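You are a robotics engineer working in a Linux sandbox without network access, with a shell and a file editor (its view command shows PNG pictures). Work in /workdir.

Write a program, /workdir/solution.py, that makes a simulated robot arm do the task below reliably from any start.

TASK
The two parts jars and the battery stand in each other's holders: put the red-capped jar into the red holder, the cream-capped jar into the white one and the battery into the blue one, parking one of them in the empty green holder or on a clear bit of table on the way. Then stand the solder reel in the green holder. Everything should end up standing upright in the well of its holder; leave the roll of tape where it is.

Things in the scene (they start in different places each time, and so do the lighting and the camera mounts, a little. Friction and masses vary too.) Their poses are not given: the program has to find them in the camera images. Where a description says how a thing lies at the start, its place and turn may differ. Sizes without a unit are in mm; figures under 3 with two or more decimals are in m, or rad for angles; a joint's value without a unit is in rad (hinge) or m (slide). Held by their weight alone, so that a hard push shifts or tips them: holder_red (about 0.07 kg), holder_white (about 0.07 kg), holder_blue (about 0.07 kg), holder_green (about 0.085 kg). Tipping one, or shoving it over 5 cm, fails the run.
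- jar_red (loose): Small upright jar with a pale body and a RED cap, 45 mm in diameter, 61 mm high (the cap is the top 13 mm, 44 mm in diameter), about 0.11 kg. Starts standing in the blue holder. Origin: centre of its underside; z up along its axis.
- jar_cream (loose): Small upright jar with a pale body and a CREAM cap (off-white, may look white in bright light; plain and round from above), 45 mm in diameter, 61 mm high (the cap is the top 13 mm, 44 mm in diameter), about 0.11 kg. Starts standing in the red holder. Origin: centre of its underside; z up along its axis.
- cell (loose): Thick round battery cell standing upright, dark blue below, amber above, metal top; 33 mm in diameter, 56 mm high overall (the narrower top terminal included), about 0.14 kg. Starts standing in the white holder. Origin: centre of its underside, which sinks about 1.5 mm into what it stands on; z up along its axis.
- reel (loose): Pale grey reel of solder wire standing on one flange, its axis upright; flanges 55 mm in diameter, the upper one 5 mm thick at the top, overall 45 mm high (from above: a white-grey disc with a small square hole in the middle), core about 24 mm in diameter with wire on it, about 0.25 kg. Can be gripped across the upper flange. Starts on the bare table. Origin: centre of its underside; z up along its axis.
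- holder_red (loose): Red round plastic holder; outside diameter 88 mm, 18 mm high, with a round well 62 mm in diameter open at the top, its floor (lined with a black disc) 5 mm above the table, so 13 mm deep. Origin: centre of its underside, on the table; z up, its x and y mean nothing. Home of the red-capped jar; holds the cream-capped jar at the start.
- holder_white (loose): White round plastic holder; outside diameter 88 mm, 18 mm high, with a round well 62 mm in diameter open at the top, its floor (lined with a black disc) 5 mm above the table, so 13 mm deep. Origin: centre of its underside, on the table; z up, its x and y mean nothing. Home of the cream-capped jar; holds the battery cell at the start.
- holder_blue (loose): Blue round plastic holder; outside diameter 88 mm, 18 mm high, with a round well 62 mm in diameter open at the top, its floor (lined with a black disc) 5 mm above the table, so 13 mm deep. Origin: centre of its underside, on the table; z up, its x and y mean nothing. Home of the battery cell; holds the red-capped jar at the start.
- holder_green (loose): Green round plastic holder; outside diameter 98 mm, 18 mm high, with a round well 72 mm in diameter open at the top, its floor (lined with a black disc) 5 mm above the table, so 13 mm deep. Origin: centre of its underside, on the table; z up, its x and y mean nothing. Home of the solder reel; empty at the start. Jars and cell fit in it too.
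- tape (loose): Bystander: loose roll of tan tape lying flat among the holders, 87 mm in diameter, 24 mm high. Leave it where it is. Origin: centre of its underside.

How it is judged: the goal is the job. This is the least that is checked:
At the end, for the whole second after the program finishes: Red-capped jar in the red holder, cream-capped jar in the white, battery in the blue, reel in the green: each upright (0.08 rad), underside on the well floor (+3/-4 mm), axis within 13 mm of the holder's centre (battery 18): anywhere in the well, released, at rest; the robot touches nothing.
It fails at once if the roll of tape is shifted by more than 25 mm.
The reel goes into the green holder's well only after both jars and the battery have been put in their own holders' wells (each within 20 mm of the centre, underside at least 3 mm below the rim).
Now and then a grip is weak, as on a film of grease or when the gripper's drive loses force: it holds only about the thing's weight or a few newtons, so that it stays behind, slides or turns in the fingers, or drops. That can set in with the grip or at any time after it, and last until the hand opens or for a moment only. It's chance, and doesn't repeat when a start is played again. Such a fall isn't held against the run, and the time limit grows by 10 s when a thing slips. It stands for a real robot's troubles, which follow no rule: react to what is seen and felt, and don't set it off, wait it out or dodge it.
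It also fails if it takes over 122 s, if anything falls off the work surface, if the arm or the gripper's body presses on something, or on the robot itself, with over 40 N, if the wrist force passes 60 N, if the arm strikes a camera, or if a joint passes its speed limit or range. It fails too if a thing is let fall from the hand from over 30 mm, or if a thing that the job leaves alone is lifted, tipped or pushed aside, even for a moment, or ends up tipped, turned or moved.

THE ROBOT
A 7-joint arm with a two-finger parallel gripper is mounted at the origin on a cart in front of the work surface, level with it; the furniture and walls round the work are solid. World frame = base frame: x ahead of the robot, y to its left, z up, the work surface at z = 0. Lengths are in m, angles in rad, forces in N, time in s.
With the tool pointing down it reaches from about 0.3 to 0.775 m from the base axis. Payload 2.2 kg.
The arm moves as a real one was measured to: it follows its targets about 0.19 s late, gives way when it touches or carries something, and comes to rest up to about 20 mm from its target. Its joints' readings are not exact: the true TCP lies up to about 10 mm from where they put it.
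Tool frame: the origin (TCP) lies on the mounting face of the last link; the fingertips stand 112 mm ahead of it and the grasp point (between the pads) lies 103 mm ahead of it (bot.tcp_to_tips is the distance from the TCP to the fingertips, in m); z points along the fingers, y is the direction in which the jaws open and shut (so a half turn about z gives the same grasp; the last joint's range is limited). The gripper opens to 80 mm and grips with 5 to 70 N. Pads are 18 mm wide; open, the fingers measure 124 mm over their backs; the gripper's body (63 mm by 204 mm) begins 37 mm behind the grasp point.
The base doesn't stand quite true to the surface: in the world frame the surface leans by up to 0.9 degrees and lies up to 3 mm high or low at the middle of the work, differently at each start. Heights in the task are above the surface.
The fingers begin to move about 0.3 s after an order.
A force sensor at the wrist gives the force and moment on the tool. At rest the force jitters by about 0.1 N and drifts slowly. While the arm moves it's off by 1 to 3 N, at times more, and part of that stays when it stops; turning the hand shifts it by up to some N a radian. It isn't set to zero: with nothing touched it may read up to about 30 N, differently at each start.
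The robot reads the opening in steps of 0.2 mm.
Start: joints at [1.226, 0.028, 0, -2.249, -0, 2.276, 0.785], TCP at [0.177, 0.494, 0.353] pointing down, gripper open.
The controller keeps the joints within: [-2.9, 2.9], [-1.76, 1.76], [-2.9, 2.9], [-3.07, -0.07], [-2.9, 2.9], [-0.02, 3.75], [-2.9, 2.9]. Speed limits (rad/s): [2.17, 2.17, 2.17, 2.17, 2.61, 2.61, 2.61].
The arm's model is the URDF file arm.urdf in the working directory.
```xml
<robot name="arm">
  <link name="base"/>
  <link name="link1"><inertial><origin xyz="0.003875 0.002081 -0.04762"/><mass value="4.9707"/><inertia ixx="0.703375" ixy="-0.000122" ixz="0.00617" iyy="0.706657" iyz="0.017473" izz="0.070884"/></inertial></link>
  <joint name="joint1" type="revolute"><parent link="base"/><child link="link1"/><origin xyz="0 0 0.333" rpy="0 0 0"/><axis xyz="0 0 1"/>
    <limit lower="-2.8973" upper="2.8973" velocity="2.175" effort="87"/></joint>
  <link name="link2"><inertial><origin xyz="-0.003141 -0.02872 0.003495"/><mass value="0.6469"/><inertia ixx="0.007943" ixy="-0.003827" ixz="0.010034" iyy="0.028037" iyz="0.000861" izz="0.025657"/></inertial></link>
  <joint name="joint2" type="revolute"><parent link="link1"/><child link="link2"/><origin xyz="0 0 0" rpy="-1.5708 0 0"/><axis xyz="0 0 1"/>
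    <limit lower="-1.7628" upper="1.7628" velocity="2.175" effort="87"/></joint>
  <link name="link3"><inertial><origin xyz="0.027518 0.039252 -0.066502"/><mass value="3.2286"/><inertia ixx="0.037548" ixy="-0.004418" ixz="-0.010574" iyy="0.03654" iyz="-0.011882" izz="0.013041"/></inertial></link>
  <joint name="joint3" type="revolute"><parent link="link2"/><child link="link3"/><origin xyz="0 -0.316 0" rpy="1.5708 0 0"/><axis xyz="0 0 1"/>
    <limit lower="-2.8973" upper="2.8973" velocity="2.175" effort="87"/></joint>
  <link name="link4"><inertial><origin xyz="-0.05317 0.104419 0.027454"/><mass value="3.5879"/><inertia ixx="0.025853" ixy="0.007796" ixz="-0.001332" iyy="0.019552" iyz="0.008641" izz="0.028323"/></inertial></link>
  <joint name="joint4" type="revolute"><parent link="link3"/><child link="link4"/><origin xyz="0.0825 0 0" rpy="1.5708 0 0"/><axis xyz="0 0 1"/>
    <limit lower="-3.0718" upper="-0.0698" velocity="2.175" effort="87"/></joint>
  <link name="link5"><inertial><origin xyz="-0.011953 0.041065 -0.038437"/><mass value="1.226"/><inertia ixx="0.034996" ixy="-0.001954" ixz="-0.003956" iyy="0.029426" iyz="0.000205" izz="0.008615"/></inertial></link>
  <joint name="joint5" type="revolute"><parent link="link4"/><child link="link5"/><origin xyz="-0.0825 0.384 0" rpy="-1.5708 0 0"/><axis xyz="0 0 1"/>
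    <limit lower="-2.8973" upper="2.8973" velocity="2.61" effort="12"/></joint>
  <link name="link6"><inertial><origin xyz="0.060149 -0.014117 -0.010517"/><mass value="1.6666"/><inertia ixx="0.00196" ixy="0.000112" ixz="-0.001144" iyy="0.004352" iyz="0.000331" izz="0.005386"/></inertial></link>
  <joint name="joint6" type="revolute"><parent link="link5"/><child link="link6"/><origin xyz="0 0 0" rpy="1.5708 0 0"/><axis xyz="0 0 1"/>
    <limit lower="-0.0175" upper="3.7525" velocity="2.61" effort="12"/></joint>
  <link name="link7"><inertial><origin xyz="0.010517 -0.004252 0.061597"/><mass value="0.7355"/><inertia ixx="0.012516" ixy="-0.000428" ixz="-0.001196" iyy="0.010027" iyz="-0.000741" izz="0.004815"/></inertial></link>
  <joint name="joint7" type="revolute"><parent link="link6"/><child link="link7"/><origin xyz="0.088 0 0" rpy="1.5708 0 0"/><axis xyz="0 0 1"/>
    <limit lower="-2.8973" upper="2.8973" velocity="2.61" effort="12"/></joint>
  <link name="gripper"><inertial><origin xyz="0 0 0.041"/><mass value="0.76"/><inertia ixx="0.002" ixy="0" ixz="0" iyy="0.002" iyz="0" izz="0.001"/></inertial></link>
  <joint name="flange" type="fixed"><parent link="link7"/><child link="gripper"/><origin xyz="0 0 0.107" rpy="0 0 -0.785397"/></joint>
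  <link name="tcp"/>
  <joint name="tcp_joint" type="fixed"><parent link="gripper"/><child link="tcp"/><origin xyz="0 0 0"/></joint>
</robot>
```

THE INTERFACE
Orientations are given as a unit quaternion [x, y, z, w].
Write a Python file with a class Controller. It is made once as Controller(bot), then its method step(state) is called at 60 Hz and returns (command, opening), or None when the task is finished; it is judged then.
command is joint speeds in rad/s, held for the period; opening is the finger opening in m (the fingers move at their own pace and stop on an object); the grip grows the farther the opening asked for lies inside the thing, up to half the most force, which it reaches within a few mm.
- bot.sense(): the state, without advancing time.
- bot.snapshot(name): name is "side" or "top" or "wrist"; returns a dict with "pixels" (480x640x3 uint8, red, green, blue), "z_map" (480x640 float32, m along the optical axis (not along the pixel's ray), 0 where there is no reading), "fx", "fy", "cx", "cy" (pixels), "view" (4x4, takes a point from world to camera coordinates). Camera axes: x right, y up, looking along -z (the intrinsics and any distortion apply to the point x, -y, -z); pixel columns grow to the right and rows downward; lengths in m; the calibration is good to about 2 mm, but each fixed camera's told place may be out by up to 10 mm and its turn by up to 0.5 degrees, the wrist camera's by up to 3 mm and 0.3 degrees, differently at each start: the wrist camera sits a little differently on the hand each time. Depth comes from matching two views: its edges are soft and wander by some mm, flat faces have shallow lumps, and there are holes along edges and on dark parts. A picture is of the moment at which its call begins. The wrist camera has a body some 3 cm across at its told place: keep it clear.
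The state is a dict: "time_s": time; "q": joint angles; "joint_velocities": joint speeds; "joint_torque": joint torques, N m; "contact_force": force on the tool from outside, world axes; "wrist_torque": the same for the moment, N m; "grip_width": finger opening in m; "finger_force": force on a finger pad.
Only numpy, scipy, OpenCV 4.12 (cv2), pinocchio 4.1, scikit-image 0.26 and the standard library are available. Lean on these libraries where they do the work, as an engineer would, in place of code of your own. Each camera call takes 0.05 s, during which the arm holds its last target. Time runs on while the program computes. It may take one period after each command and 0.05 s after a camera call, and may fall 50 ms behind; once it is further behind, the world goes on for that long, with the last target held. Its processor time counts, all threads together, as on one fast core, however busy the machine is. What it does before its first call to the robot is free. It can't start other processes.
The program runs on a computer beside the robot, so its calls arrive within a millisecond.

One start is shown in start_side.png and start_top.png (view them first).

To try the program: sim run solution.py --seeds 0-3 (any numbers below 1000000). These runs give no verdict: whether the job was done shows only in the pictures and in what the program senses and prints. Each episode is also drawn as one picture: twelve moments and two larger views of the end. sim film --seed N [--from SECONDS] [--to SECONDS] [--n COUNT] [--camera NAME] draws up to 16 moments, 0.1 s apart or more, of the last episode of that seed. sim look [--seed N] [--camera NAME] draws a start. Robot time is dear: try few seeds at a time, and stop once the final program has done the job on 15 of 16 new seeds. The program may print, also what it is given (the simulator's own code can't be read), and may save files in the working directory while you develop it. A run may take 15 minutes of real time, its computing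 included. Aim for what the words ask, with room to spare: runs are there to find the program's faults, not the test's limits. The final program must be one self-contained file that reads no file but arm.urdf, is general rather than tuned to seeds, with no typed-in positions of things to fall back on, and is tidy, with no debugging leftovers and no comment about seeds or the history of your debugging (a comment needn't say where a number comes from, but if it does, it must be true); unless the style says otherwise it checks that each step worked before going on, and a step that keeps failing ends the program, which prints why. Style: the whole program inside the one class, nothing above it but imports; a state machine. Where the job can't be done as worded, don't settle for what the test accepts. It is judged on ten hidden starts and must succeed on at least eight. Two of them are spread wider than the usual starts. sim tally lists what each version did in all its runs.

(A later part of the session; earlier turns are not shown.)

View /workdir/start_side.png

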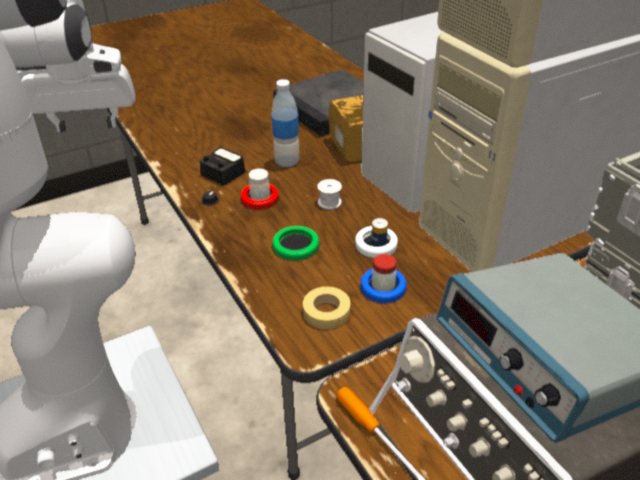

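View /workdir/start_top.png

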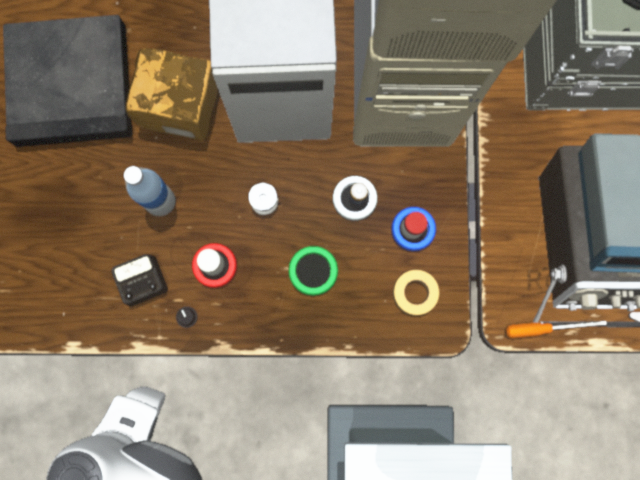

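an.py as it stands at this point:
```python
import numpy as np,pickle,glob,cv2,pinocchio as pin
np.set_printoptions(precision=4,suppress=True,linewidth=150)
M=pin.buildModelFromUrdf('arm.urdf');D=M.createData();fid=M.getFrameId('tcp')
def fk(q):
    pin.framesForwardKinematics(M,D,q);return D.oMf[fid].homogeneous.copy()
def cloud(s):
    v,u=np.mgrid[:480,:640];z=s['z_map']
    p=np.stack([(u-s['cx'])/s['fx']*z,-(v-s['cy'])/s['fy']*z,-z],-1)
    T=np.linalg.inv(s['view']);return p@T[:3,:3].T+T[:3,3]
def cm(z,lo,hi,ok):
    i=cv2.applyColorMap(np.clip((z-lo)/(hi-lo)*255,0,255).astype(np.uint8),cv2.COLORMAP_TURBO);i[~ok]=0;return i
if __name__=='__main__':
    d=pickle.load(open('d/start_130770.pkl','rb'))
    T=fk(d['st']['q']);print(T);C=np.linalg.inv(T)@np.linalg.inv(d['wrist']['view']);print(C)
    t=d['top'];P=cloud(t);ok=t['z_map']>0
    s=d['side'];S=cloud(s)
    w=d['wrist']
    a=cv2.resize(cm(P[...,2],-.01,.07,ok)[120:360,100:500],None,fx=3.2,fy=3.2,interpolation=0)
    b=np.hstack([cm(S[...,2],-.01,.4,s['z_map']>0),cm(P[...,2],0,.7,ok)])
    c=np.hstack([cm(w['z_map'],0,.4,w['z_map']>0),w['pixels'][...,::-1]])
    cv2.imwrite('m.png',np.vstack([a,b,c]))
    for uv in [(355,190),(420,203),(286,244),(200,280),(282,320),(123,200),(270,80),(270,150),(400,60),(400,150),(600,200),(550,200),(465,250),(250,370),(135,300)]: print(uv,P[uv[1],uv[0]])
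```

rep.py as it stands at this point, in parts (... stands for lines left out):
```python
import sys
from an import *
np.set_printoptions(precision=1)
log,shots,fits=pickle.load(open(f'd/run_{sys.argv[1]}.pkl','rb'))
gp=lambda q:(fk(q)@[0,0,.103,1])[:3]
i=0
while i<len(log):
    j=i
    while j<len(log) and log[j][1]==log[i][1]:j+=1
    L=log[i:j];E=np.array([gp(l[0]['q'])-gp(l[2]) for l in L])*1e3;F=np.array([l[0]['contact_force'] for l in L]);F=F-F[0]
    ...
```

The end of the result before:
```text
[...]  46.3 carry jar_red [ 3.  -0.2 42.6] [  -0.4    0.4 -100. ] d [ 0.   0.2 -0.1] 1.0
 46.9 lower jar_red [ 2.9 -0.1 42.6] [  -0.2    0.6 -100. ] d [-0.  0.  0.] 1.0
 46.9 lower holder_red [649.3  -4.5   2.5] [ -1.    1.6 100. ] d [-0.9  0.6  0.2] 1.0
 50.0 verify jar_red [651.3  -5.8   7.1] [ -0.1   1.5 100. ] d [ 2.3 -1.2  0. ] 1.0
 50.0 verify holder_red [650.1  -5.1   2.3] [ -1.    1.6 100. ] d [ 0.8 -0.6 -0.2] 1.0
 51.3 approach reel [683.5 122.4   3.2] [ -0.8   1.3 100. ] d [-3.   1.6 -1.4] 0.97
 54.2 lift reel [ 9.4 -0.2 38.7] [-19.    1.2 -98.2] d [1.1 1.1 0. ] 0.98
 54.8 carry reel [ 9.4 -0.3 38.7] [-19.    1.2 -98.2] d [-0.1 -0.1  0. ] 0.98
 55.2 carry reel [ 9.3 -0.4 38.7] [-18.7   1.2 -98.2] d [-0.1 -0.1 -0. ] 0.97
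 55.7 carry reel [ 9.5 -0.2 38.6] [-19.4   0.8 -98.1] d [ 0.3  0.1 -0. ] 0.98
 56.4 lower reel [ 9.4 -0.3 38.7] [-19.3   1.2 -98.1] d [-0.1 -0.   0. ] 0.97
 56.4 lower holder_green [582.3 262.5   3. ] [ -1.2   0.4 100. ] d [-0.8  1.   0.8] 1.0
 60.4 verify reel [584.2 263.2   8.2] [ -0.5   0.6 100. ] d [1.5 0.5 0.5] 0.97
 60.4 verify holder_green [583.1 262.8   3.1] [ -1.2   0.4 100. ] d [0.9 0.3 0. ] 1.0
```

View /workdir/pics/film_6_4.png

```bash
cd /workdir; cat > tr.py <<'E'
import sys
from an import *
np.set_printoptions(precision=1)
log,shots,fits=pickle.load(open(f'd/run_{sys.argv[1]}.pkl','rb'))
gp=lambda q:(fk(q)@[0,0,.103,1])[:3]
for l in log[::int(sys.argv[4])]:
    s=l[0]
    if float(sys.argv[2])<s['time_s']<float(sys.argv[3]):print('%.2f'%s['time_s'],l[1],gp(s['q'])*1e3,(gp(s['q'])-gp(l[2]))*1e3,(s['q']-l[2])*1e3,(l[4]*1e3).round(),s['contact_force'],'%.1f %.1f'%(s['grip_width']*1e3,s['finger_force']))
E
python tr.py 130770 23.4 25.9 3;echo; python tr.py 130770 10.8 13.6 5; echo;python tr.py 130770 5.1 7.9 5; echo; python tr.py 130770 52.6 53.6 3
cat > sh.py <<'E'
import sys
from an import *
log,shots,fits=pickle.load(open(f'd/run_{sys.argv[1]}.pkl','rb'))
I=[]
for t,s,n,d,*_ in shots:
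    if float(sys.argv[2])<=t<=float(sys.argv[3]):
        i=cv2.resize(d['pixels'][...,::-1],(480,360));cv2.putText(i,'%.1f %s'%(t,s),(5,20),0,.7,(0,255,255),2);I.append(i)
I+=[I[0]*0]*(-len(I)%4)
cv2.imwrite('m.png',np.vstack([np.hstack(I[i:i+4]) for i in range(0,len(I),4)]))
E
python sh.py 130770 15 62
```

View /workdir/m.png

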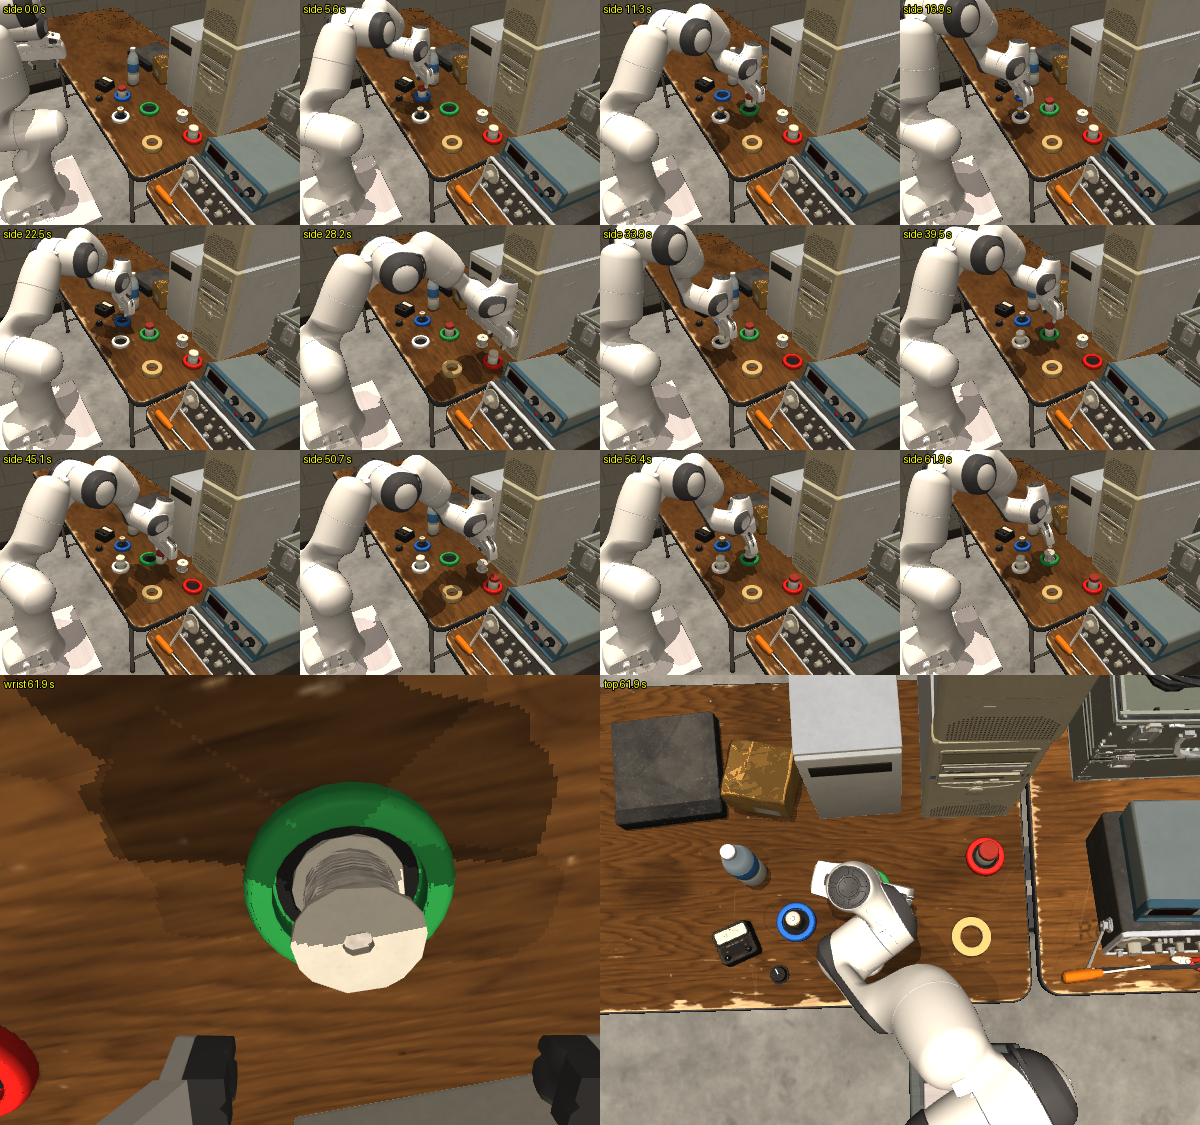

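```text
23.45 lower [517.7 427.9  71.6] [ 0.2 -0.6 -0. ] [-0.1  0.7 -0.4  2.1 -3.3 -4.6  3.6] [ -1. -13.  -1.  -7.   4. -11.  -4.] [-9.5 -1.2 -4.1] 32.4 35.0
23.50 lower [517.4 427.6  70.5] [-0.2 -0.8  0.1] [-0.1 -0.2 -0.4  1.5 -3.2 -6.5  3.6] [ -1. -13.  -1.  -7.   4. -10.  -4.] [-9.5 -0.8 -4.4] 32.4 35.0
23.55 lower [516.8 427.2  68.5] [-0.8 -1.3 -0.2] [-0.1 -0.4 -0.4  0.8 -3.  -8.9  3.6] [ -1. -13.  -1.  -8.   4.  -9.  -4.] [-9.5 -0.7 -5.2] 32.4 35.0
23.60 lower [516.4 426.8  66.2] [-1.2 -1.7 -0.7] [-0.1 -0.2 -0.4 -0.  -3.  -9.6  3.6] [ -1. -13.  -1.  -8.   5.  -8.  -5.] [-9.7 -1.2 -5.7] 32.4 35.0
23.65 lower [516.3 426.7  64. ] [-1.2 -1.7 -1.2] [-0.1  0.3 -0.3 -0.8 -3.  -7.5  3.6] [ -1. -13.  -1.  -7.   5.  -8.  -5.] [-9.9 -1.3 -5.6] 32.4 35.0
23.70 lower [516.5 426.9  62. ] [-1.  -1.5 -1.4] [-0.1  0.6 -0.3 -1.7 -3.  -3.9  3.6] [ -1. -13.  -1.  -7.   5.  -7.  -6.] [-9.6 -1.  -5.1] 32.4 35.0
23.75 lower [516.8 427.2  60.4] [-0.7 -1.3 -1.3] [-0.1  0.4 -0.3 -2.5 -3.  -0.6  3.6] [ -1. -13.  -1.  -7.   5.  -7.  -6.] [-9.4 -0.9 -5.1] 32.4 35.0
23.80 lower [517.  427.3  59. ] [-0.6 -1.1 -1. ] [-0.1 -0.4 -0.4 -3.4 -3.   1.2  3.6] [ -1. -13.  -1.  -7.   6.  -7.  -6.] [-9.4 -1.5 -4.6] 32.4 35.0
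23.85 lower [517.  427.3  57.8] [-0.6 -1.1 -0.4] [-0.1 -1.7 -0.4 -4.1 -3.   1.1  3.6] [ -1. -13.  -1.  -6.   6.  -7.  -7.] [-9.2 -1.2 -4.8] 32.4 35.0
23.90 lower [517.  427.3  56.8] [-0.6 -1.1  0.3] [-0.1 -3.2 -0.4 -4.4 -2.9 -0.2  3.7] [ -1. -13.  -0.  -6.   6.  -7.  -7.] [-9.3 -0.9 -5.1] 32.4 35.0
23.95 lower [517.  427.3  55.8] [-0.6 -1.1  1.1] [-0.1 -4.5 -0.4 -4.4 -2.8 -1.9  3.7] [ -1. -12.  -0.  -6.   7.  -7.  -7.] [-9.6 -1.3 -5. ] 32.4 35.0
24.00 lower [517.1 427.4  54.7] [-0.5 -1.   1.7] [-0.1 -5.4 -0.4 -4.2 -2.7 -3.   3.7] [ -1. -12.  -0.  -5.   7.  -7.  -8.] [-9.7 -1.  -4.7] 32.4 35.0
24.05 lower [517.2 427.5  53.3] [-0.3 -0.9  2.1] [-0.1 -5.8 -0.4 -4.  -2.5 -3.1  3.7] [ -1. -11.  -0.  -5.   7.  -6.  -8.] [-8.9 -0.7 -4.6] 32.4 35.0
24.10 lower [517.4 427.6  51.5] [-0.2 -0.8  2.1] [-0.1 -5.7 -0.4 -3.8 -2.5 -2.6  3.6] [ -1. -11.  -0.  -4.   7.  -6.  -8.] [-8.9 -1.  -4.8] 32.4 35.0
24.15 lower [517.4 427.7  49.5] [-0.2 -0.8  1.7] [-0.1 -4.9 -0.4 -3.6 -2.5 -1.7  3.5] [ -1. -10.  -0.  -4.   8.  -6.  -9.] [-9.3 -1.  -4.9] 32.4 35.0
24.20 lower [517.4 427.7  47.4] [-0.2 -0.8  1.1] [-0.1 -3.6 -0.4 -3.3 -2.5 -0.7  3.2] [ -1. -10.  -0.  -4.   8.  -6.  -9.] [-9.3 -1.  -5.5] 32.4 35.0
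24.25 release [517.7 428.   47. ] [0.3 0.4 0.2] [ 0.1  0.4  0.1  1.1  0.1  0.4 -0.1] [ -1. -10.  -0.  -4.   8.  -6.  -9.] [-9.5 -1.1 -4.8] 32.4 35.0
24.30 release [517.9 428.2  47. ] [0.5 0.6 0.2] [ 0.1  0.9  0.1  2.   0.2  0.4 -0.1] [ -1. -10.  -0.  -4.   8.  -6.  -9.] [-8.9 -0.6 -5. ] 32.4 35.0
24.35 release [517.9 428.2  47. ] [0.5 0.6 0.2] [ 0.1  1.   0.1  2.   0.1  0.4 -0.1] [ -1. -10.  -0.  -4.   8.  -6.  -9.] [-9.7 -0.9 -5.1] 32.4 35.0
24.40 release [517.9 428.2  47. ] [0.5 0.6 0.2] [ 0.1  0.9  0.1  2.   0.1  0.4 -0.1] [ -1. -10.  -0.  -4.   8.  -6.  -9.] [-9.4 -1.  -4.8] 32.4 35.0
24.45 release [517.9 428.2  47. ] [0.5 0.6 0.2] [ 0.1  1.   0.1  2.   0.1  0.4 -0.1] [ -1. -10.  -0.  -4.   8.  -6.  -9.] [-9.7 -0.7 -5. ] 32.4 35.0
24.50 release [517.9 428.2  47. ] [0.5 0.6 0.2] [ 0.1  1.   0.1  2.   0.1  0.4 -0.1] [ -1. -10.  -0.  -5.   8.  -6.  -9.] [-9.5 -0.8 -5. ] 32.4 35.0
24.55 release [517.9 428.2  47. ] [0.5 0.6 0.2] [ 0.1  1.   0.1  2.   0.1  0.4 -0.1] [ -1. -10.  -0.  -5.   8.  -6.  -9.] [-9.5 -1.  -4.4] 33.5 0.0
24.60 release [517.9 428.2  47. ] [0.5 0.6 0.2] [ 0.1  1.   0.1  2.   0.1  0.4 -0.1] [ -1. -10.  -0.  -5.   8.  -6.  -9.] [-9.6 -0.8 -4.1] 37.1 0.0
24.65 release [517.9 428.2  47. ] [0.5 0.6 0.2] [ 0.1  1.   0.1  2.   0.1  0.4 -0.1] [ -1. -10.  -0.  -5.   8.  -6.  -9.] [-9.4 -0.7 -3.9] 41.6 0.0
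24.70 release [517.9 428.2  47. ] [0.5 0.6 0.2] [ 0.1  1.   0.1  2.   0.2  0.4 -0.1] [ -1. -10.  -0.  -5.   8.  -6.  -9.] [-9.4 -0.6 -3.9] 46.5 0.0
24.75 release [517.9 428.2  47. ] [0.5 0.6 0.2] [ 0.1  1.   0.1  2.   0.1  0.4 -0.1] [ -1. -11.  -0.  -6.   8.  -6.  -9.] [-9.3 -0.9 -3.9] 51.4 0.0
24.80 release [517.9 428.2  47. ] [0.5 0.6 0.2] [ 0.1  1.   0.1  2.   0.1  0.4 -0.1] [ -1. -11.  -0.  -6.   8.  -6.  -9.] [-9.4 -0.9 -3.9] 56.2 0.0
24.85 release [517.9 428.2  47. ] [0.5 0.6 0.2] [ 0.1  1.   0.1  2.   0.1  0.4 -0.1] [ -1. -11.  -0.  -6.   8.  -6.  -9.] [-9.3 -0.7 -3.7] 59.4 0.0
24.90 release [517.9 428.2  47. ] [0.5 0.6 0.2] [ 0.1  1.   0.1  2.   0.1  0.5 -0.1] [ -1. -11.  -0.  -6.   8.  -6.  -9.] [-9.7 -0.7 -4.1] 60.4 0.0
24.95 release [517.9 428.2  47. ] [ 0.5  0.6 -0.1] [ 0.1  1.5  0.1  2.2  0.1  0.8 -0. ] [ -1. -11.  -0.  -6.   8.  -7.  -9.] [-9.6 -0.9 -4.2] 60.8 0.0
25.00 release [517.9 428.2  47.1] [ 0.5  0.6 -0.9] [ 0.1  3.3  0.1  2.8 -0.1  1.8  0.1] [ -1. -11.  -0.  -7.   8.  -7.  -9.] [-9.8 -0.8 -4. ] 61.0 0.0
25.05 release [517.8 428.1  47.9] [ 0.3  0.5 -2.2] [ 0.2  5.8  0.1  4.  -0.3  1.7  0.3] [ -1. -12.  -0.  -7.   8.  -7.  -9.] [-9.3 -1.3 -5.4] 61.0 0.0
25.10 release [517.7 428.1  50. ] [ 0.3  0.4 -3.5] [ 0.2  9.   0.   6.1 -0.7  1.1  0.7] [ -1. -13.  -0.  -8.   8.  -7.  -9.] [-9.3 -1.9 -5.2] 61.0 0.0
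25.15 release [518.1 428.4  54.1] [ 0.6  0.7 -4.5] [ 0.3 12.   0.   8.8 -1.1  1.1  1. ] [ -1. -14.  -0.  -8.   8.  -7.  -9.] [-9.7 -1.1 -5.2] 61.0 0.0
25.20 release [518.9 429.1  60.4] [ 1.3  1.3 -4.4] [ 0.4 13.7  0.  11.9 -1.5  1.3  1.4] [ -1. -15.  -0.  -9.   8.  -7.  -9.] [-9.  -0.7 -5.5] 61.0 0.0
25.25 release [519.9 429.9  68.7] [ 2.3  2.2 -3.2] [ 0.4 13.7  0.  15.  -1.7  0.7  1.6] [ -2. -16.  -0. -10.   8.  -7.  -9.] [-9.6 -0.1 -5.4] 61.0 0.0
25.30 release [520.9 430.7  78.3] [ 3.3  3.  -1. ] [ 0.5 11.8  0.1 17.5 -1.9 -1.6  1.7] [ -2. -17.  -0. -11.   8.  -7. -10.] [-9.1 -0.2 -5.3] 61.0 0.0
25.35 release [521.4 431.2  88.5] [3.8 3.4 1.7] [ 0.4  8.2  0.1 18.6 -1.8 -4.8  1.7] [ -2. -17.  -0. -12.   9.  -7. -10.] [-8.4 -0.6 -4.4] 61.0 0.0
25.40 release [521.5 431.2  98.3] [3.8 3.5 4.1] [ 0.5  3.8  0.1 17.7 -1.5 -7.7  1.8] [ -2. -18.  -0. -13.   9.  -6. -10.] [-9.3 -0.2 -4.1] 61.0 0.0
25.45 release [521.1 430.9 107.5] [3.4 3.2 5.7] [ 0.5 -0.4  0.2 15.2 -1.4 -9.3  1.8] [ -2. -18.  -0. -14.   9.  -5. -10.] [-9.8 -0.2 -4.3] 61.0 0.0
25.50 release [520.4 430.4 115.4] [2.7 2.6 6.6] [ 0.5 -3.9  0.2 11.4 -1.4 -9.3  1.8] [ -2. -18.  -0. -15.   9.  -4. -10.] [-10.2  -1.7  -3.3] 61.0 0.0
25.55 release [519.5 429.7 121.7] [1.8 2.  6.6] [ 0.5 -6.5  0.2  7.1 -1.4 -8.3  1.8] [ -2. -17.  -1. -16.   9.  -4. -10.] [-9.5 -1.8 -3.3] 61.0 0.0
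25.60 release [518.5 428.9 126. ] [0.8 1.2 5.9] [ 0.5 -8.   0.3  2.8 -1.4 -7.   1.8] [ -2. -16.  -1. -17.   9.  -3. -11.] [-9.6 -0.9 -2.9] 61.0 0.0
25.65 release [517.5 428.  128.2] [-0.2  0.3  4.7] [ 0.5 -8.4  0.3 -1.1 -1.4 -5.8  1.8] [ -2. -16.  -1. -17.   9.  -2. -11.] [-9.4 -1.4 -3.3] 61.0 0.0
25.70 release [516.8 427.4 128.6] [-0.9 -0.3  3.1] [ 0.5 -7.4  0.3 -3.6 -1.4 -4.5  1.8] [ -2. -15.  -1. -16.  10.  -2. -11.] [-9.5 -1.4 -3.4] 61.0 0.0
25.75 release [516.6 427.2 128.4] [-1.1 -0.4  1.9] [ 0.5 -5.7  0.3 -4.  -1.4 -2.9  1.8] [ -2. -14.  -1. -16.  10.  -1. -11.] [-9.7 -1.3 -4.3] 61.0 0.0
25.80 release [516.6 427.2 128.3] [-1.1 -0.4  1.5] [ 0.5 -5.1  0.3 -4.1 -1.4 -2.4  1.8] [ -2. -14.  -1. -16.  10.  -1. -11.] [-9.4 -0.9 -3.8] 61.0 0.0
25.85 verify [516.5 427.2 128.1] [-1.2 -0.5  1.3] [ 0.5 -4.8  0.3 -4.1 -1.4 -2.4  1.8] [ -2. -13.  -1. -15.  10.  -1. -12.] [-9.1 -1.1 -3.7] 61.0 0.0

10.90 lower [588.8 260.7  76.3] [0.2 0.6 0.7] [-0.3 -0.7  0.9  1.   0.8 -1.3  0.5] [ -2. -17.   2. -10.  -3.  -3.   5.] [-10.2  -0.8  -5.3] 44.4 35.0
10.98 lower [587.6 259.5  75.2] [-0.9 -0.7 -0.3] [-1.4 -0.4  0.9 -0.5  0.8 -4.6  0.3] [ -2. -17.   2. -10.  -3.  -3.   5.] [-9.  -1.2 -5.5] 44.4 35.0
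11.07 lower [586.6 259.8  74.5] [-0.3 -1.1 -1. ] [-2.1  2.1  0.7  2.2  0.8 -5.8 -1.6] [ -2. -17.   2. -10.  -3.  -2.   5.] [-9.4 -1.1 -5.1] 44.4 35.0
11.15 lower [586.5 261.6  74.7] [ 1.5 -0.2 -0.8] [-1.8  5.2  0.5  7.7  0.7 -4.5 -4. ] [ -2. -18.   2. -11.  -3.  -1.   6.] [-9.5 -1.1 -5.2] 44.4 35.0
11.23 lower [586.7 263.2  75.5] [2.1 1.3 0. ] [-0.1  5.   0.5  8.8  0.7 -1.8 -4.4] [ -1. -18.   1. -12.  -4.  -1.   7.] [-9.6 -0.8 -4.9] 44.4 35.0
11.32 lower [586.7 263.6  76. ] [2.  1.6 0.5] [ 0.5  4.2  0.5  8.6  0.7 -1.8 -3.6] [ -1. -19.   1. -14.  -4.  -0.   7.] [-9.5 -0.8 -5.1] 44.4 35.0
11.40 lower [585.9 263.2  75.3] [ 1.3  1.3 -0.2] [ 0.4  4.1  0.5  6.8  0.7 -1.8 -3.1] [ -2. -20.   1. -15.  -4.  -0.   8.] [-9.6 -0.5 -5.3] 44.4 35.0
11.48 lower [584.8 262.7  74.3] [ 0.2  0.8 -1.2] [ 0.4  4.1  0.5  4.2  0.7 -1.8 -3.1] [ -2. -21.   1. -16.  -4.   0.   8.] [-9.2 -0.7 -6. ] 44.4 35.0
11.57 lower [584.5 262.6  74. ] [-0.2  0.6 -1.5] [ 0.4  4.1  0.4  3.3  0.7 -1.8 -3.1] [ -2. -21.   1. -16.  -4.   1.   9.] [-9.5 -1.1 -5.5] 44.4 35.0
11.65 lower [584.5 262.6  74. ] [-0.2  0.6 -0.9] [ 0.4  2.9  0.5  3.1  0.7 -2.8 -3.1] [ -2. -22.   1. -17.  -4.   1.   9.] [-9.2 -1.2 -5.6] 44.4 35.0
11.73 lower [583.9 262.3  73.3] [-0.8  0.3  0.3] [ 0.4 -0.7  0.5  1.   0.7 -5.8 -3. ] [ -2. -22.   1. -17.  -4.   2.  10.] [-9.  -0.7 -5. ] 44.4 35.0
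11.82 lower [583.2 262.   71.2] [-1.4  0.   0.9] [ 0.3 -3.2  0.5 -1.3  0.7 -7.3 -2.7] [ -2. -22.   1. -17.  -4.   3.  10.] [-9.3 -1.3 -5.3] 44.4 35.0
11.90 lower [583.9 262.3  68.7] [-0.7  0.3  1.3] [ 0.3 -3.8  0.5 -2.5  0.6 -1.8 -2.6] [ -2. -21.   1. -17.  -5.   4.  11.] [-9.8 -1.6 -4.8] 44.4 35.0
11.98 lower [584.4 262.5  66. ] [-0.2  0.5  1.5] [ 0.3 -4.3  0.6 -3.8  0.6  3.1 -2.6] [ -2. -20.   1. -16.  -5.   3.  11.] [-9.1 -1.  -4.8] 44.4 35.0
12.07 lower [584.  262.3  63. ] [-0.6  0.3  1.5] [ 0.2 -5.   0.6 -5.2  0.6  3.3 -2.5] [ -2. -19.   1. -16.  -5.   3.  12.] [-9.3 -0.8 -5.4] 44.4 35.0
12.15 lower [583.4 262.   60. ] [-1.2 -0.   1.4] [ 0.1 -5.9  0.6 -6.7  0.6  1.9 -2.3] [ -2. -19.   1. -15.  -5.   2.  12.] [-9.7 -1.1 -5.1] 44.4 35.0
12.23 lower [583.1 261.8  57.1] [-1.6 -0.2  1.4] [ 0.1 -6.7  0.6 -8.1  0.6  2.2 -2.3] [ -2. -18.   0. -13.  -5.   2.  12.] [-9.6 -0.7 -5.6] 44.4 35.0
12.32 lower [583.2 261.8  54.4] [-1.5 -0.1  1.6] [ 0.  -7.   0.6 -8.4  0.6  3.  -2.3] [ -2. -16.   0. -12.  -5.   2.  13.] [-9.8 -0.7 -4.7] 44.4 35.0
12.40 lower [583.4 262.   51.6] [-1.2 -0.   1.6] [ 0.  -6.4  0.6 -7.3  0.6  2.7 -2.2] [ -2. -15.   0. -11.  -5.   1.  13.] [-9.2 -1.3 -5.1] 44.4 35.0
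12.48 lower [583.7 262.   49.3] [-1.   0.   1.1] [ 0.  -4.6  0.6 -5.2  0.6  1.6 -2. ] [ -2. -14.   0. -10.  -5.   1.  13.] [-10.9  -0.8   1.2] 44.4 35.0
12.57 lower [584.5 262.3  49.6] [-0.1  0.4  1.9] [-0.  -4.7  0.5 -3.1  0.6  0.9 -1.9] [ -2. -14.   0.  -9.  -5.   1.  14.] [-9.2 -0.9 -4.9] 44.4 35.0
12.65 lower [584.4 262.2  49.3] [-0.2  0.3  1.6] [-0.  -4.2  0.5 -3.1  0.6  0.9 -1.9] [ -2. -13.  -0.  -9.  -5.   0.  14.] [-9.3 -0.8 -2.7] 44.4 35.0
12.73 lower [584.4 262.2  49.3] [-0.2  0.3  1.6] [-0.  -4.2  0.5 -3.1  0.6  0.9 -1.9] [ -2. -12.  -0.  -8.  -6.   0.  14.] [-9.2 -0.9 -2.3] 44.4 35.0
12.82 lower [584.4 262.2  49.3] [-0.2  0.3  1.6] [-0.  -4.2  0.5 -3.1  0.6  0.9 -1.9] [ -2. -11.  -0.  -7.  -6.   0.  15.] [-9.2 -0.7 -2. ] 44.4 35.0
12.90 lower [584.4 262.2  49.3] [-0.2  0.3  1.6] [-0.  -4.2  0.5 -3.1  0.6  0.9 -1.8] [ -2. -11.  -0.  -7.  -6.  -0.  15.] [-9.3 -0.8 -2.1] 44.4 35.0
12.98 lower [584.4 262.2  49.3] [-0.2  0.3  1.6] [-0.  -4.2  0.5 -3.1  0.6  0.9 -1.7] [ -2. -10.  -0.  -6.  -6.  -0.  15.] [-9.3 -0.7 -2. ] 44.4 35.0
13.07 lower [584.4 262.2  49.3] [-0.2  0.3  1.6] [-0.  -4.2  0.5 -3.1  0.6  0.9 -1.7] [-2. -9. -0. -6. -6. -0. 16.] [-9.3 -1.  -2.2] 44.4 35.0
13.15 lower [584.4 262.2  49.3] [-0.2  0.3  1.6] [-0.  -4.2  0.5 -3.1  0.6  0.9 -1.7] [-2. -9. -1. -5. -6. -0. 16.] [-9.4 -0.8 -2.2] 44.4 35.0
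13.23 lower [584.4 262.2  49.3] [-0.2  0.3  1.6] [-0.  -4.2  0.5 -3.1  0.6  0.9 -1.6] [-2. -8. -1. -5. -6. -1. 16.] [-9.3 -0.6 -2.2] 44.4 35.0
13.32 lower [584.4 262.2  49.3] [-0.2  0.3  1.6] [-0.  -4.2  0.5 -3.1  0.6  0.9 -1.5] [-2. -7. -1. -4. -6. -1. 16.] [-9.3 -0.5 -1.9] 44.4 35.0
13.40 lower [584.4 262.2  49.2] [-0.2  0.3  1.6] [-0.  -4.2  0.5 -3.1  0.6  0.9 -1.5] [-2. -6. -1. -4. -6. -1. 17.] [-9.3 -0.8 -2. ] 44.4 35.0
13.48 release [584.4 262.2  49.2] [ 0. -0. -0.] [-0. -0. -0. -0. -0. -0. -0.] [-2. -6. -1. -4. -6. -1. 17.] [-9.4 -0.5 -2. ] 44.4 35.0
13.57 release [584.4 262.2  49.2] [ 0. -0. -0.] [-0.  0. -0. -0. -0. -0. -0.] [-2. -6. -1. -4. -6. -1. 17.] [-9.2 -0.6 -1.9] 44.4 35.0

5.18 grasp [518.8 425.  127.7] [2.2 0.8 0.2] [-0.2  4.  -0.9  6.6 -0.2  1.2 -1.2] [ -1.  -8.   1.   1.  -4. -11.   4.] [-9.2 -1.  -4. ] 73.0 0.0
5.27 grasp [518.8 425.  127.9] [2.2 0.9 0.6] [-0.2  3.3 -0.8  6.4 -0.2  1.  -1.2] [ -1.  -8.   1.   0.  -4. -12.   4.] [-8.8 -1.  -3.7] 73.0 0.0
5.35 grasp [517.6 424.1 126.2] [ 1.1 -0.1  0.1] [-0.4  1.7 -0.7  3.1 -0.2 -1.1 -1.5] [ -0.  -9.   1.  -1.  -4. -12.   5.] [-9.6 -1.1 -3.4] 73.0 0.0
5.43 grasp [514.7 422.4 120.8] [-1.4 -2.2 -1.8] [-0.8  0.4 -0.3 -2.  -0.2 -7.5 -2.2] [ -0.  -9.   1.  -1.  -4. -11.   5.] [-10.   -0.8  -3.8] 73.0 0.0
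5.52 grasp [512.1 421.8 112.4] [-3.4 -3.4 -3.5] [ -0.6   1.4  -0.1  -3.2  -0.2 -14.6  -3.6] [-0. -9.  1. -0. -4. -9.  5.] [-9.4 -1.  -4.8] 73.0 0.0
5.60 grasp [512.  423.8 104.1] [-2.7 -2.1 -3.3] [ 0.3  2.1 -0.1 -3.2 -0.3 -7.5 -3.7] [-0. -9.  1.  0. -4. -8.  6.] [-9.1 -0.4 -4. ] 73.0 0.0
5.68 grasp [512.4 425.8  96.4] [-1.7 -0.6 -2. ] [ 1.1  0.7 -0.1 -3.7 -0.3  0.4 -2. ] [-0. -9.  1.  1. -4. -7.  7.] [-9.1 -0.6 -3.6] 73.0 0.0
5.77 grasp [512.6 426.4  89.1] [-1.2 -0.2 -0.1] [ 1.  -1.9 -0.  -3.4 -0.3 -0.1 -1.5] [-1. -9.  1.  1. -4. -7.  7.] [-9.4 -1.4 -3.7] 73.0 0.0
5.85 grasp [512.8 426.5  81.6] [-1.  -0.1  1.5] [ 0.8 -4.2 -0.  -2.3 -0.3 -4.2 -1.7] [-1. -9.  1.  2. -4. -7.  7.] [-10.1  -1.2  -3.9] 73.0 0.0
5.93 grasp [513.  426.6  73.2] [-0.8 -0.   2.2] [ 0.8 -5.2 -0.  -1.9 -0.3 -5.6 -1.7] [-1. -8.  1.  2. -4. -6.  7.] [-9.8 -1.2 -4.1] 73.0 0.0
6.02 grasp [513.1 426.8  63.9] [-0.7  0.1  1.7] [ 0.9 -4.  -0.  -1.8 -0.3 -3.2 -1.7] [-1. -7.  1.  3. -4. -5.  8.] [-9.2 -0.9 -3.6] 73.0 0.0
6.10 grasp [513.3 426.9  55.5] [-0.4  0.3  0. ] [ 0.8 -0.4 -0.  -0.7 -0.3  0.4 -1.7] [-1. -7.  1.  3. -4. -5.  8.] [-9.8 -0.6 -4.6] 73.0 0.0
6.18 grasp [513.8 427.4  50.3] [ 0.1  0.8 -1.5] [ 0.8  3.9 -0.   2.2 -0.3  3.1 -1.7] [-1. -7.  1.  3. -3. -6.  8.] [-9.5 -1.1 -4.7] 73.0 0.0
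6.27 grasp [514.1 427.6  48.7] [ 0.4  1.  -1.7] [ 0.8  5.4 -0.   4.2 -0.3  2.4 -1.7] [-1. -8.  1.  2. -3. -6.  8.] [-9.1 -1.  -3.9] 73.0 0.0
6.35 grasp [514.1 427.6  48.9] [ 0.4  1.  -1.4] [ 0.8  4.9 -0.   4.2 -0.3  2.2 -1.7] [-2. -9.  1.  1. -3. -6.  9.] [-9.6 -1.5 -3.6] 73.0 0.0
6.43 grasp [514.3 427.7  49.3] [ 0.6  1.1 -1.1] [ 0.8  4.3 -0.   4.2 -0.3  2.2 -1.7] [ -2. -10.   1.   1.  -3.  -7.   9.] [-9.7 -1.6 -3.8] 73.0 0.0
6.52 grasp [514.4 427.8  49.6] [ 0.7  1.2 -0.7] [ 0.8  3.8 -0.   4.2 -0.3  2.3 -1.7] [ -2. -10.   1.  -0.  -3.  -7.   9.] [-9.4 -1.1 -3.6] 73.0 0.0
6.60 grasp [514.4 427.8  49.7] [ 0.7  1.3 -0.6] [ 0.8  3.7 -0.   4.2 -0.3  2.2 -1.7] [ -2. -11.   1.  -1.  -3.  -8.  10.] [-9.5 -1.1 -3.6] 73.0 0.0
6.68 grasp [514.4 427.8  49.7] [ 0.7  1.3 -0.6] [ 0.8  3.7 -0.   4.2 -0.3  2.3 -1.7] [ -2. -11.   1.  -1.  -3.  -8.  10.] [-9.7 -1.3 -3.7] 73.0 0.0
6.77 grasp [514.4 427.8  49.7] [ 0.7  1.2 -0.6] [ 0.8  3.7 -0.   4.2 -0.3  2.3 -1.7] [ -2. -12.   1.  -2.  -3.  -8.  10.] [-9.4 -1.3 -3.7] 73.0 0.0
6.85 grasp [514.5 427.8  49.7] [ 0.7  1.2 -0.6] [ 0.7  3.7 -0.   4.2 -0.3  2.2 -1.7] [ -2. -13.   1.  -3.  -3.  -9.  10.] [-9.4 -1.1 -3.7] 73.0 0.0
6.93 grasp [514.5 427.7  49.7] [ 0.8  1.2 -0.6] [ 0.6  3.7 -0.   4.2 -0.3  2.2 -1.7] [ -2. -13.   1.  -4.  -3.  -9.  11.] [-9.1 -1.1 -3.8] 73.0 0.0
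7.02 grasp [514.5 427.7  49.7] [ 0.8  1.1 -0.6] [ 0.6  3.7 -0.   4.2 -0.3  2.2 -1.7] [ -3. -14.   1.  -4.  -3.  -9.  11.] [-9.3 -1.3 -3.6] 73.0 0.0
7.10 grasp [514.6 427.7  49.7] [ 0.8  1.1 -0.6] [ 0.5  3.7 -0.   4.2 -0.3  2.2 -1.7] [ -3. -15.   1.  -5.  -3. -10.  11.] [-9.4 -1.5 -3.5] 73.0 0.0
7.18 grasp [514.6 427.7  49.7] [ 0.8  1.1 -0.6] [ 0.5  3.7 -0.   4.2 -0.3  2.3 -1.7] [ -3. -15.   1.  -6.  -3. -10.  12.] [-9.1 -1.3 -3.7] 73.0 0.0
7.27 grasp [514.6 427.7  49.7] [ 0.8  1.1 -0.6] [ 0.5  3.7 -0.   4.2 -0.3  2.3 -1.7] [ -3. -16.   1.  -6.  -3. -11.  12.] [-9.4 -1.2 -3.7] 73.0 0.0
7.35 grasp [514.6 427.7  49.7] [ 0.8  1.1 -0.6] [ 0.5  3.7 -0.   4.2 -0.3  2.2 -1.7] [ -3. -16.   1.  -7.  -3. -11.  12.] [-9.2 -1.2 -3.7] 73.0 0.0
7.43 grasp [514.6 427.6  49.7] [ 0.8  1.  -0.6] [ 0.5  3.7 -0.   4.2 -0.3  2.1 -1.7] [ -3. -17.   1.  -8.  -3. -11.  12.] [-9.2 -1.1 -3.8] 73.0 0.0
7.52 grasp [514.6 427.6  49.7] [ 0.8  1.  -0.6] [ 0.4  3.7 -0.   4.2 -0.3  1.9 -1.6] [ -3. -18.   1.  -8.  -3. -12.  13.] [-9.7 -1.4 -3.9] 69.7 0.0
7.60 grasp [514.6 427.5  49.7] [ 0.9  0.9 -0.6] [ 0.3  3.7 -0.   4.2 -0.3  1.9 -1.5] [ -3. -18.   1.  -9.  -3. -12.  13.] [-9.2 -1.2 -3.9] 62.1 0.0
7.68 grasp [514.6 427.5  49.7] [ 0.9  0.9 -0.6] [ 0.3  3.7 -0.   4.2 -0.3  1.9 -1.4] [ -3. -19.   1. -10.  -3. -12.  13.] [-9.2 -1.3 -4.2] 54.0 0.0
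7.77 grasp [514.6 427.5  49.7] [ 0.8  0.9 -0.6] [ 0.3  3.6 -0.   4.2 -0.3  1.8 -1.4] [ -3. -19.   1. -11.  -3. -13.  13.] [-9.4 -1.8 -3.9] 45.7 0.0
7.85 grasp [514.6 427.5  49.7] [ 0.8  0.9 -0.6] [ 0.2  3.6 -0.   4.2 -0.3  1.5 -1.4] [ -3. -20.   1. -11.  -2. -13.  14.] [-9.  -1.1 -4.3] 44.4 35.0

52.65 grasp [684.1 123.6  42.5] [ 0.9  0.6 -0.7] [-0.1  3.2  0.6  2.9 -4.8  3.3  8.5] [ 5. -8. -5. -3.  1.  0.  5.] [-9.9 -1.7 -3.6] 79.9 0.0
52.70 grasp [684.1 123.5  42.5] [ 0.9  0.5 -0.7] [-0.1  3.3  0.5  2.9 -4.7  3.3  8.5] [ 5. -8. -6. -3.  2. -0.  4.] [-9.8 -1.7 -3.6] 79.9 0.0
52.75 grasp [684.1 123.5  42.5] [ 0.9  0.5 -0.7] [-0.1  3.2  0.5  2.9 -4.7  3.3  8.5] [ 5. -9. -6. -3.  2. -1.  3.] [-10.1  -1.8  -3.6] 79.9 0.0
52.80 grasp [684.1 123.5  42.5] [ 0.9  0.6 -0.7] [-0.1  3.2  0.5  2.9 -4.7  3.3  8.5] [ 5. -9. -6. -4.  3. -1.  3.] [-9.6 -1.8 -3.3] 79.9 0.0
52.85 grasp [684.1 123.5  42.5] [ 0.9  0.5 -0.7] [-0.1  3.2  0.5  2.9 -4.7  3.3  8.5] [ 5. -9. -6. -4.  3. -1.  2.] [-10.   -1.6  -3.5] 79.6 0.0
52.90 grasp [684.1 123.5  42.5] [ 0.9  0.5 -0.7] [-0.1  3.2  0.5  2.9 -4.6  3.3  8.5] [ 5. -9. -6. -4.  4. -2.  1.] [-9.8 -1.6 -3.6] 76.6 0.0
52.95 grasp [684.1 123.5  42.5] [ 0.9  0.5 -0.7] [-0.1  3.2  0.5  2.9 -4.5  3.3  8.5] [  5. -10.  -6.  -5.   4.  -2.   0.] [-9.9 -1.5 -3.4] 72.4 0.0
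53.00 grasp [684.1 123.5  42.5] [ 0.9  0.5 -0.7] [-0.1  3.2  0.5  2.9 -4.2  3.3  8.3] [  5. -10.  -6.  -5.   5.  -2.  -1.] [-9.7 -1.5 -3.6] 67.6 0.0
53.05 grasp [684.1 123.5  42.5] [ 0.9  0.6 -0.7] [-0.1  3.2  0.5  2.9 -4.   3.3  7.8] [  5. -10.  -6.  -5.   5.  -3.  -2.] [-10.1  -1.7  -3.4] 62.6 0.0
53.10 grasp [684.1 123.5  42.5] [ 0.9  0.5 -0.7] [-0.1  3.3  0.5  2.9 -3.8  3.3  7.2] [  5. -11.  -6.  -5.   5.  -3.  -2.] [-10.   -1.6  -3.5] 57.7 0.0
53.15 grasp [684.1 123.4  42.5] [ 0.9  0.5 -0.7] [-0.1  3.3  0.4  2.9 -3.8  3.2  6.7] [  5. -11.  -6.  -6.   6.  -3.  -3.] [-10.1  -0.4  -3.4] 52.8 4.1
53.20 grasp [684.2 123.5  42.7] [ 1.   0.5 -0.5] [-0.   3.   0.4  2.9 -3.4  3.2  6.2] [  5. -11.  -6.  -6.   6.  -4.  -4.] [-10.5  -0.8  -2.8] 51.0 29.8
53.25 grasp [684.2 123.5  42.7] [ 1.   0.5 -0.5] [-0.   3.   0.4  2.9 -3.1  3.2  6. ] [  5. -12.  -6.  -6.   6.  -4.  -4.] [-10.6  -0.8  -2.2] 50.9 29.6
53.30 lift [684.2 123.5  42.7] [ 1.   0.5 -0.5] [-0.   3.   0.4  2.9 -3.   3.2  5.9] [  5. -12.  -6.  -7.   7.  -4.  -5.] [-10.4  -1.1  -2.3] 50.9 29.6
53.35 lift [684.2 123.5  42.7] [ 1.   0.5 -0.5] [-0.   3.   0.4  2.9 -3.   3.2  5.8] [  5. -12.  -6.  -7.   7.  -5.  -5.] [-10.3  -1.2  -2. ] 50.9 29.6
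53.40 lift [684.2 123.5  42.7] [ 1.   0.5 -0.5] [-0.   3.   0.4  2.9 -3.   3.3  5.6] [  5. -13.  -6.  -7.   7.  -5.  -6.] [-10.3  -1.2  -2.6] 50.9 29.7
53.45 lift [684.2 123.5  42.8] [ 1.   0.5 -0.7] [ 0.   3.4  0.3  3.1 -3.   3.6  5.4] [  5. -13.  -6.  -7.   8.  -5.  -7.] [-9.7 -0.8 -3.7] 50.9 30.0
53.50 lift [684.1 123.4  42.9] [ 0.9  0.5 -1.3] [ 0.1  4.6  0.2  3.6 -2.9  3.4  5.2] [  5. -13.  -6.  -8.   8.  -6.  -7.] [-9.7 -1.3 -4.6] 50.9 30.3
53.55 lift [683.7 123.2  43. ] [ 0.5  0.3 -2.4] [ 0.2  6.5  0.   4.6 -2.7  1.6  4.8] [  5. -14.  -6.  -8.   8.  -6.  -8.] [-9.9 -1.5 -5.8] 51.0 30.6
```

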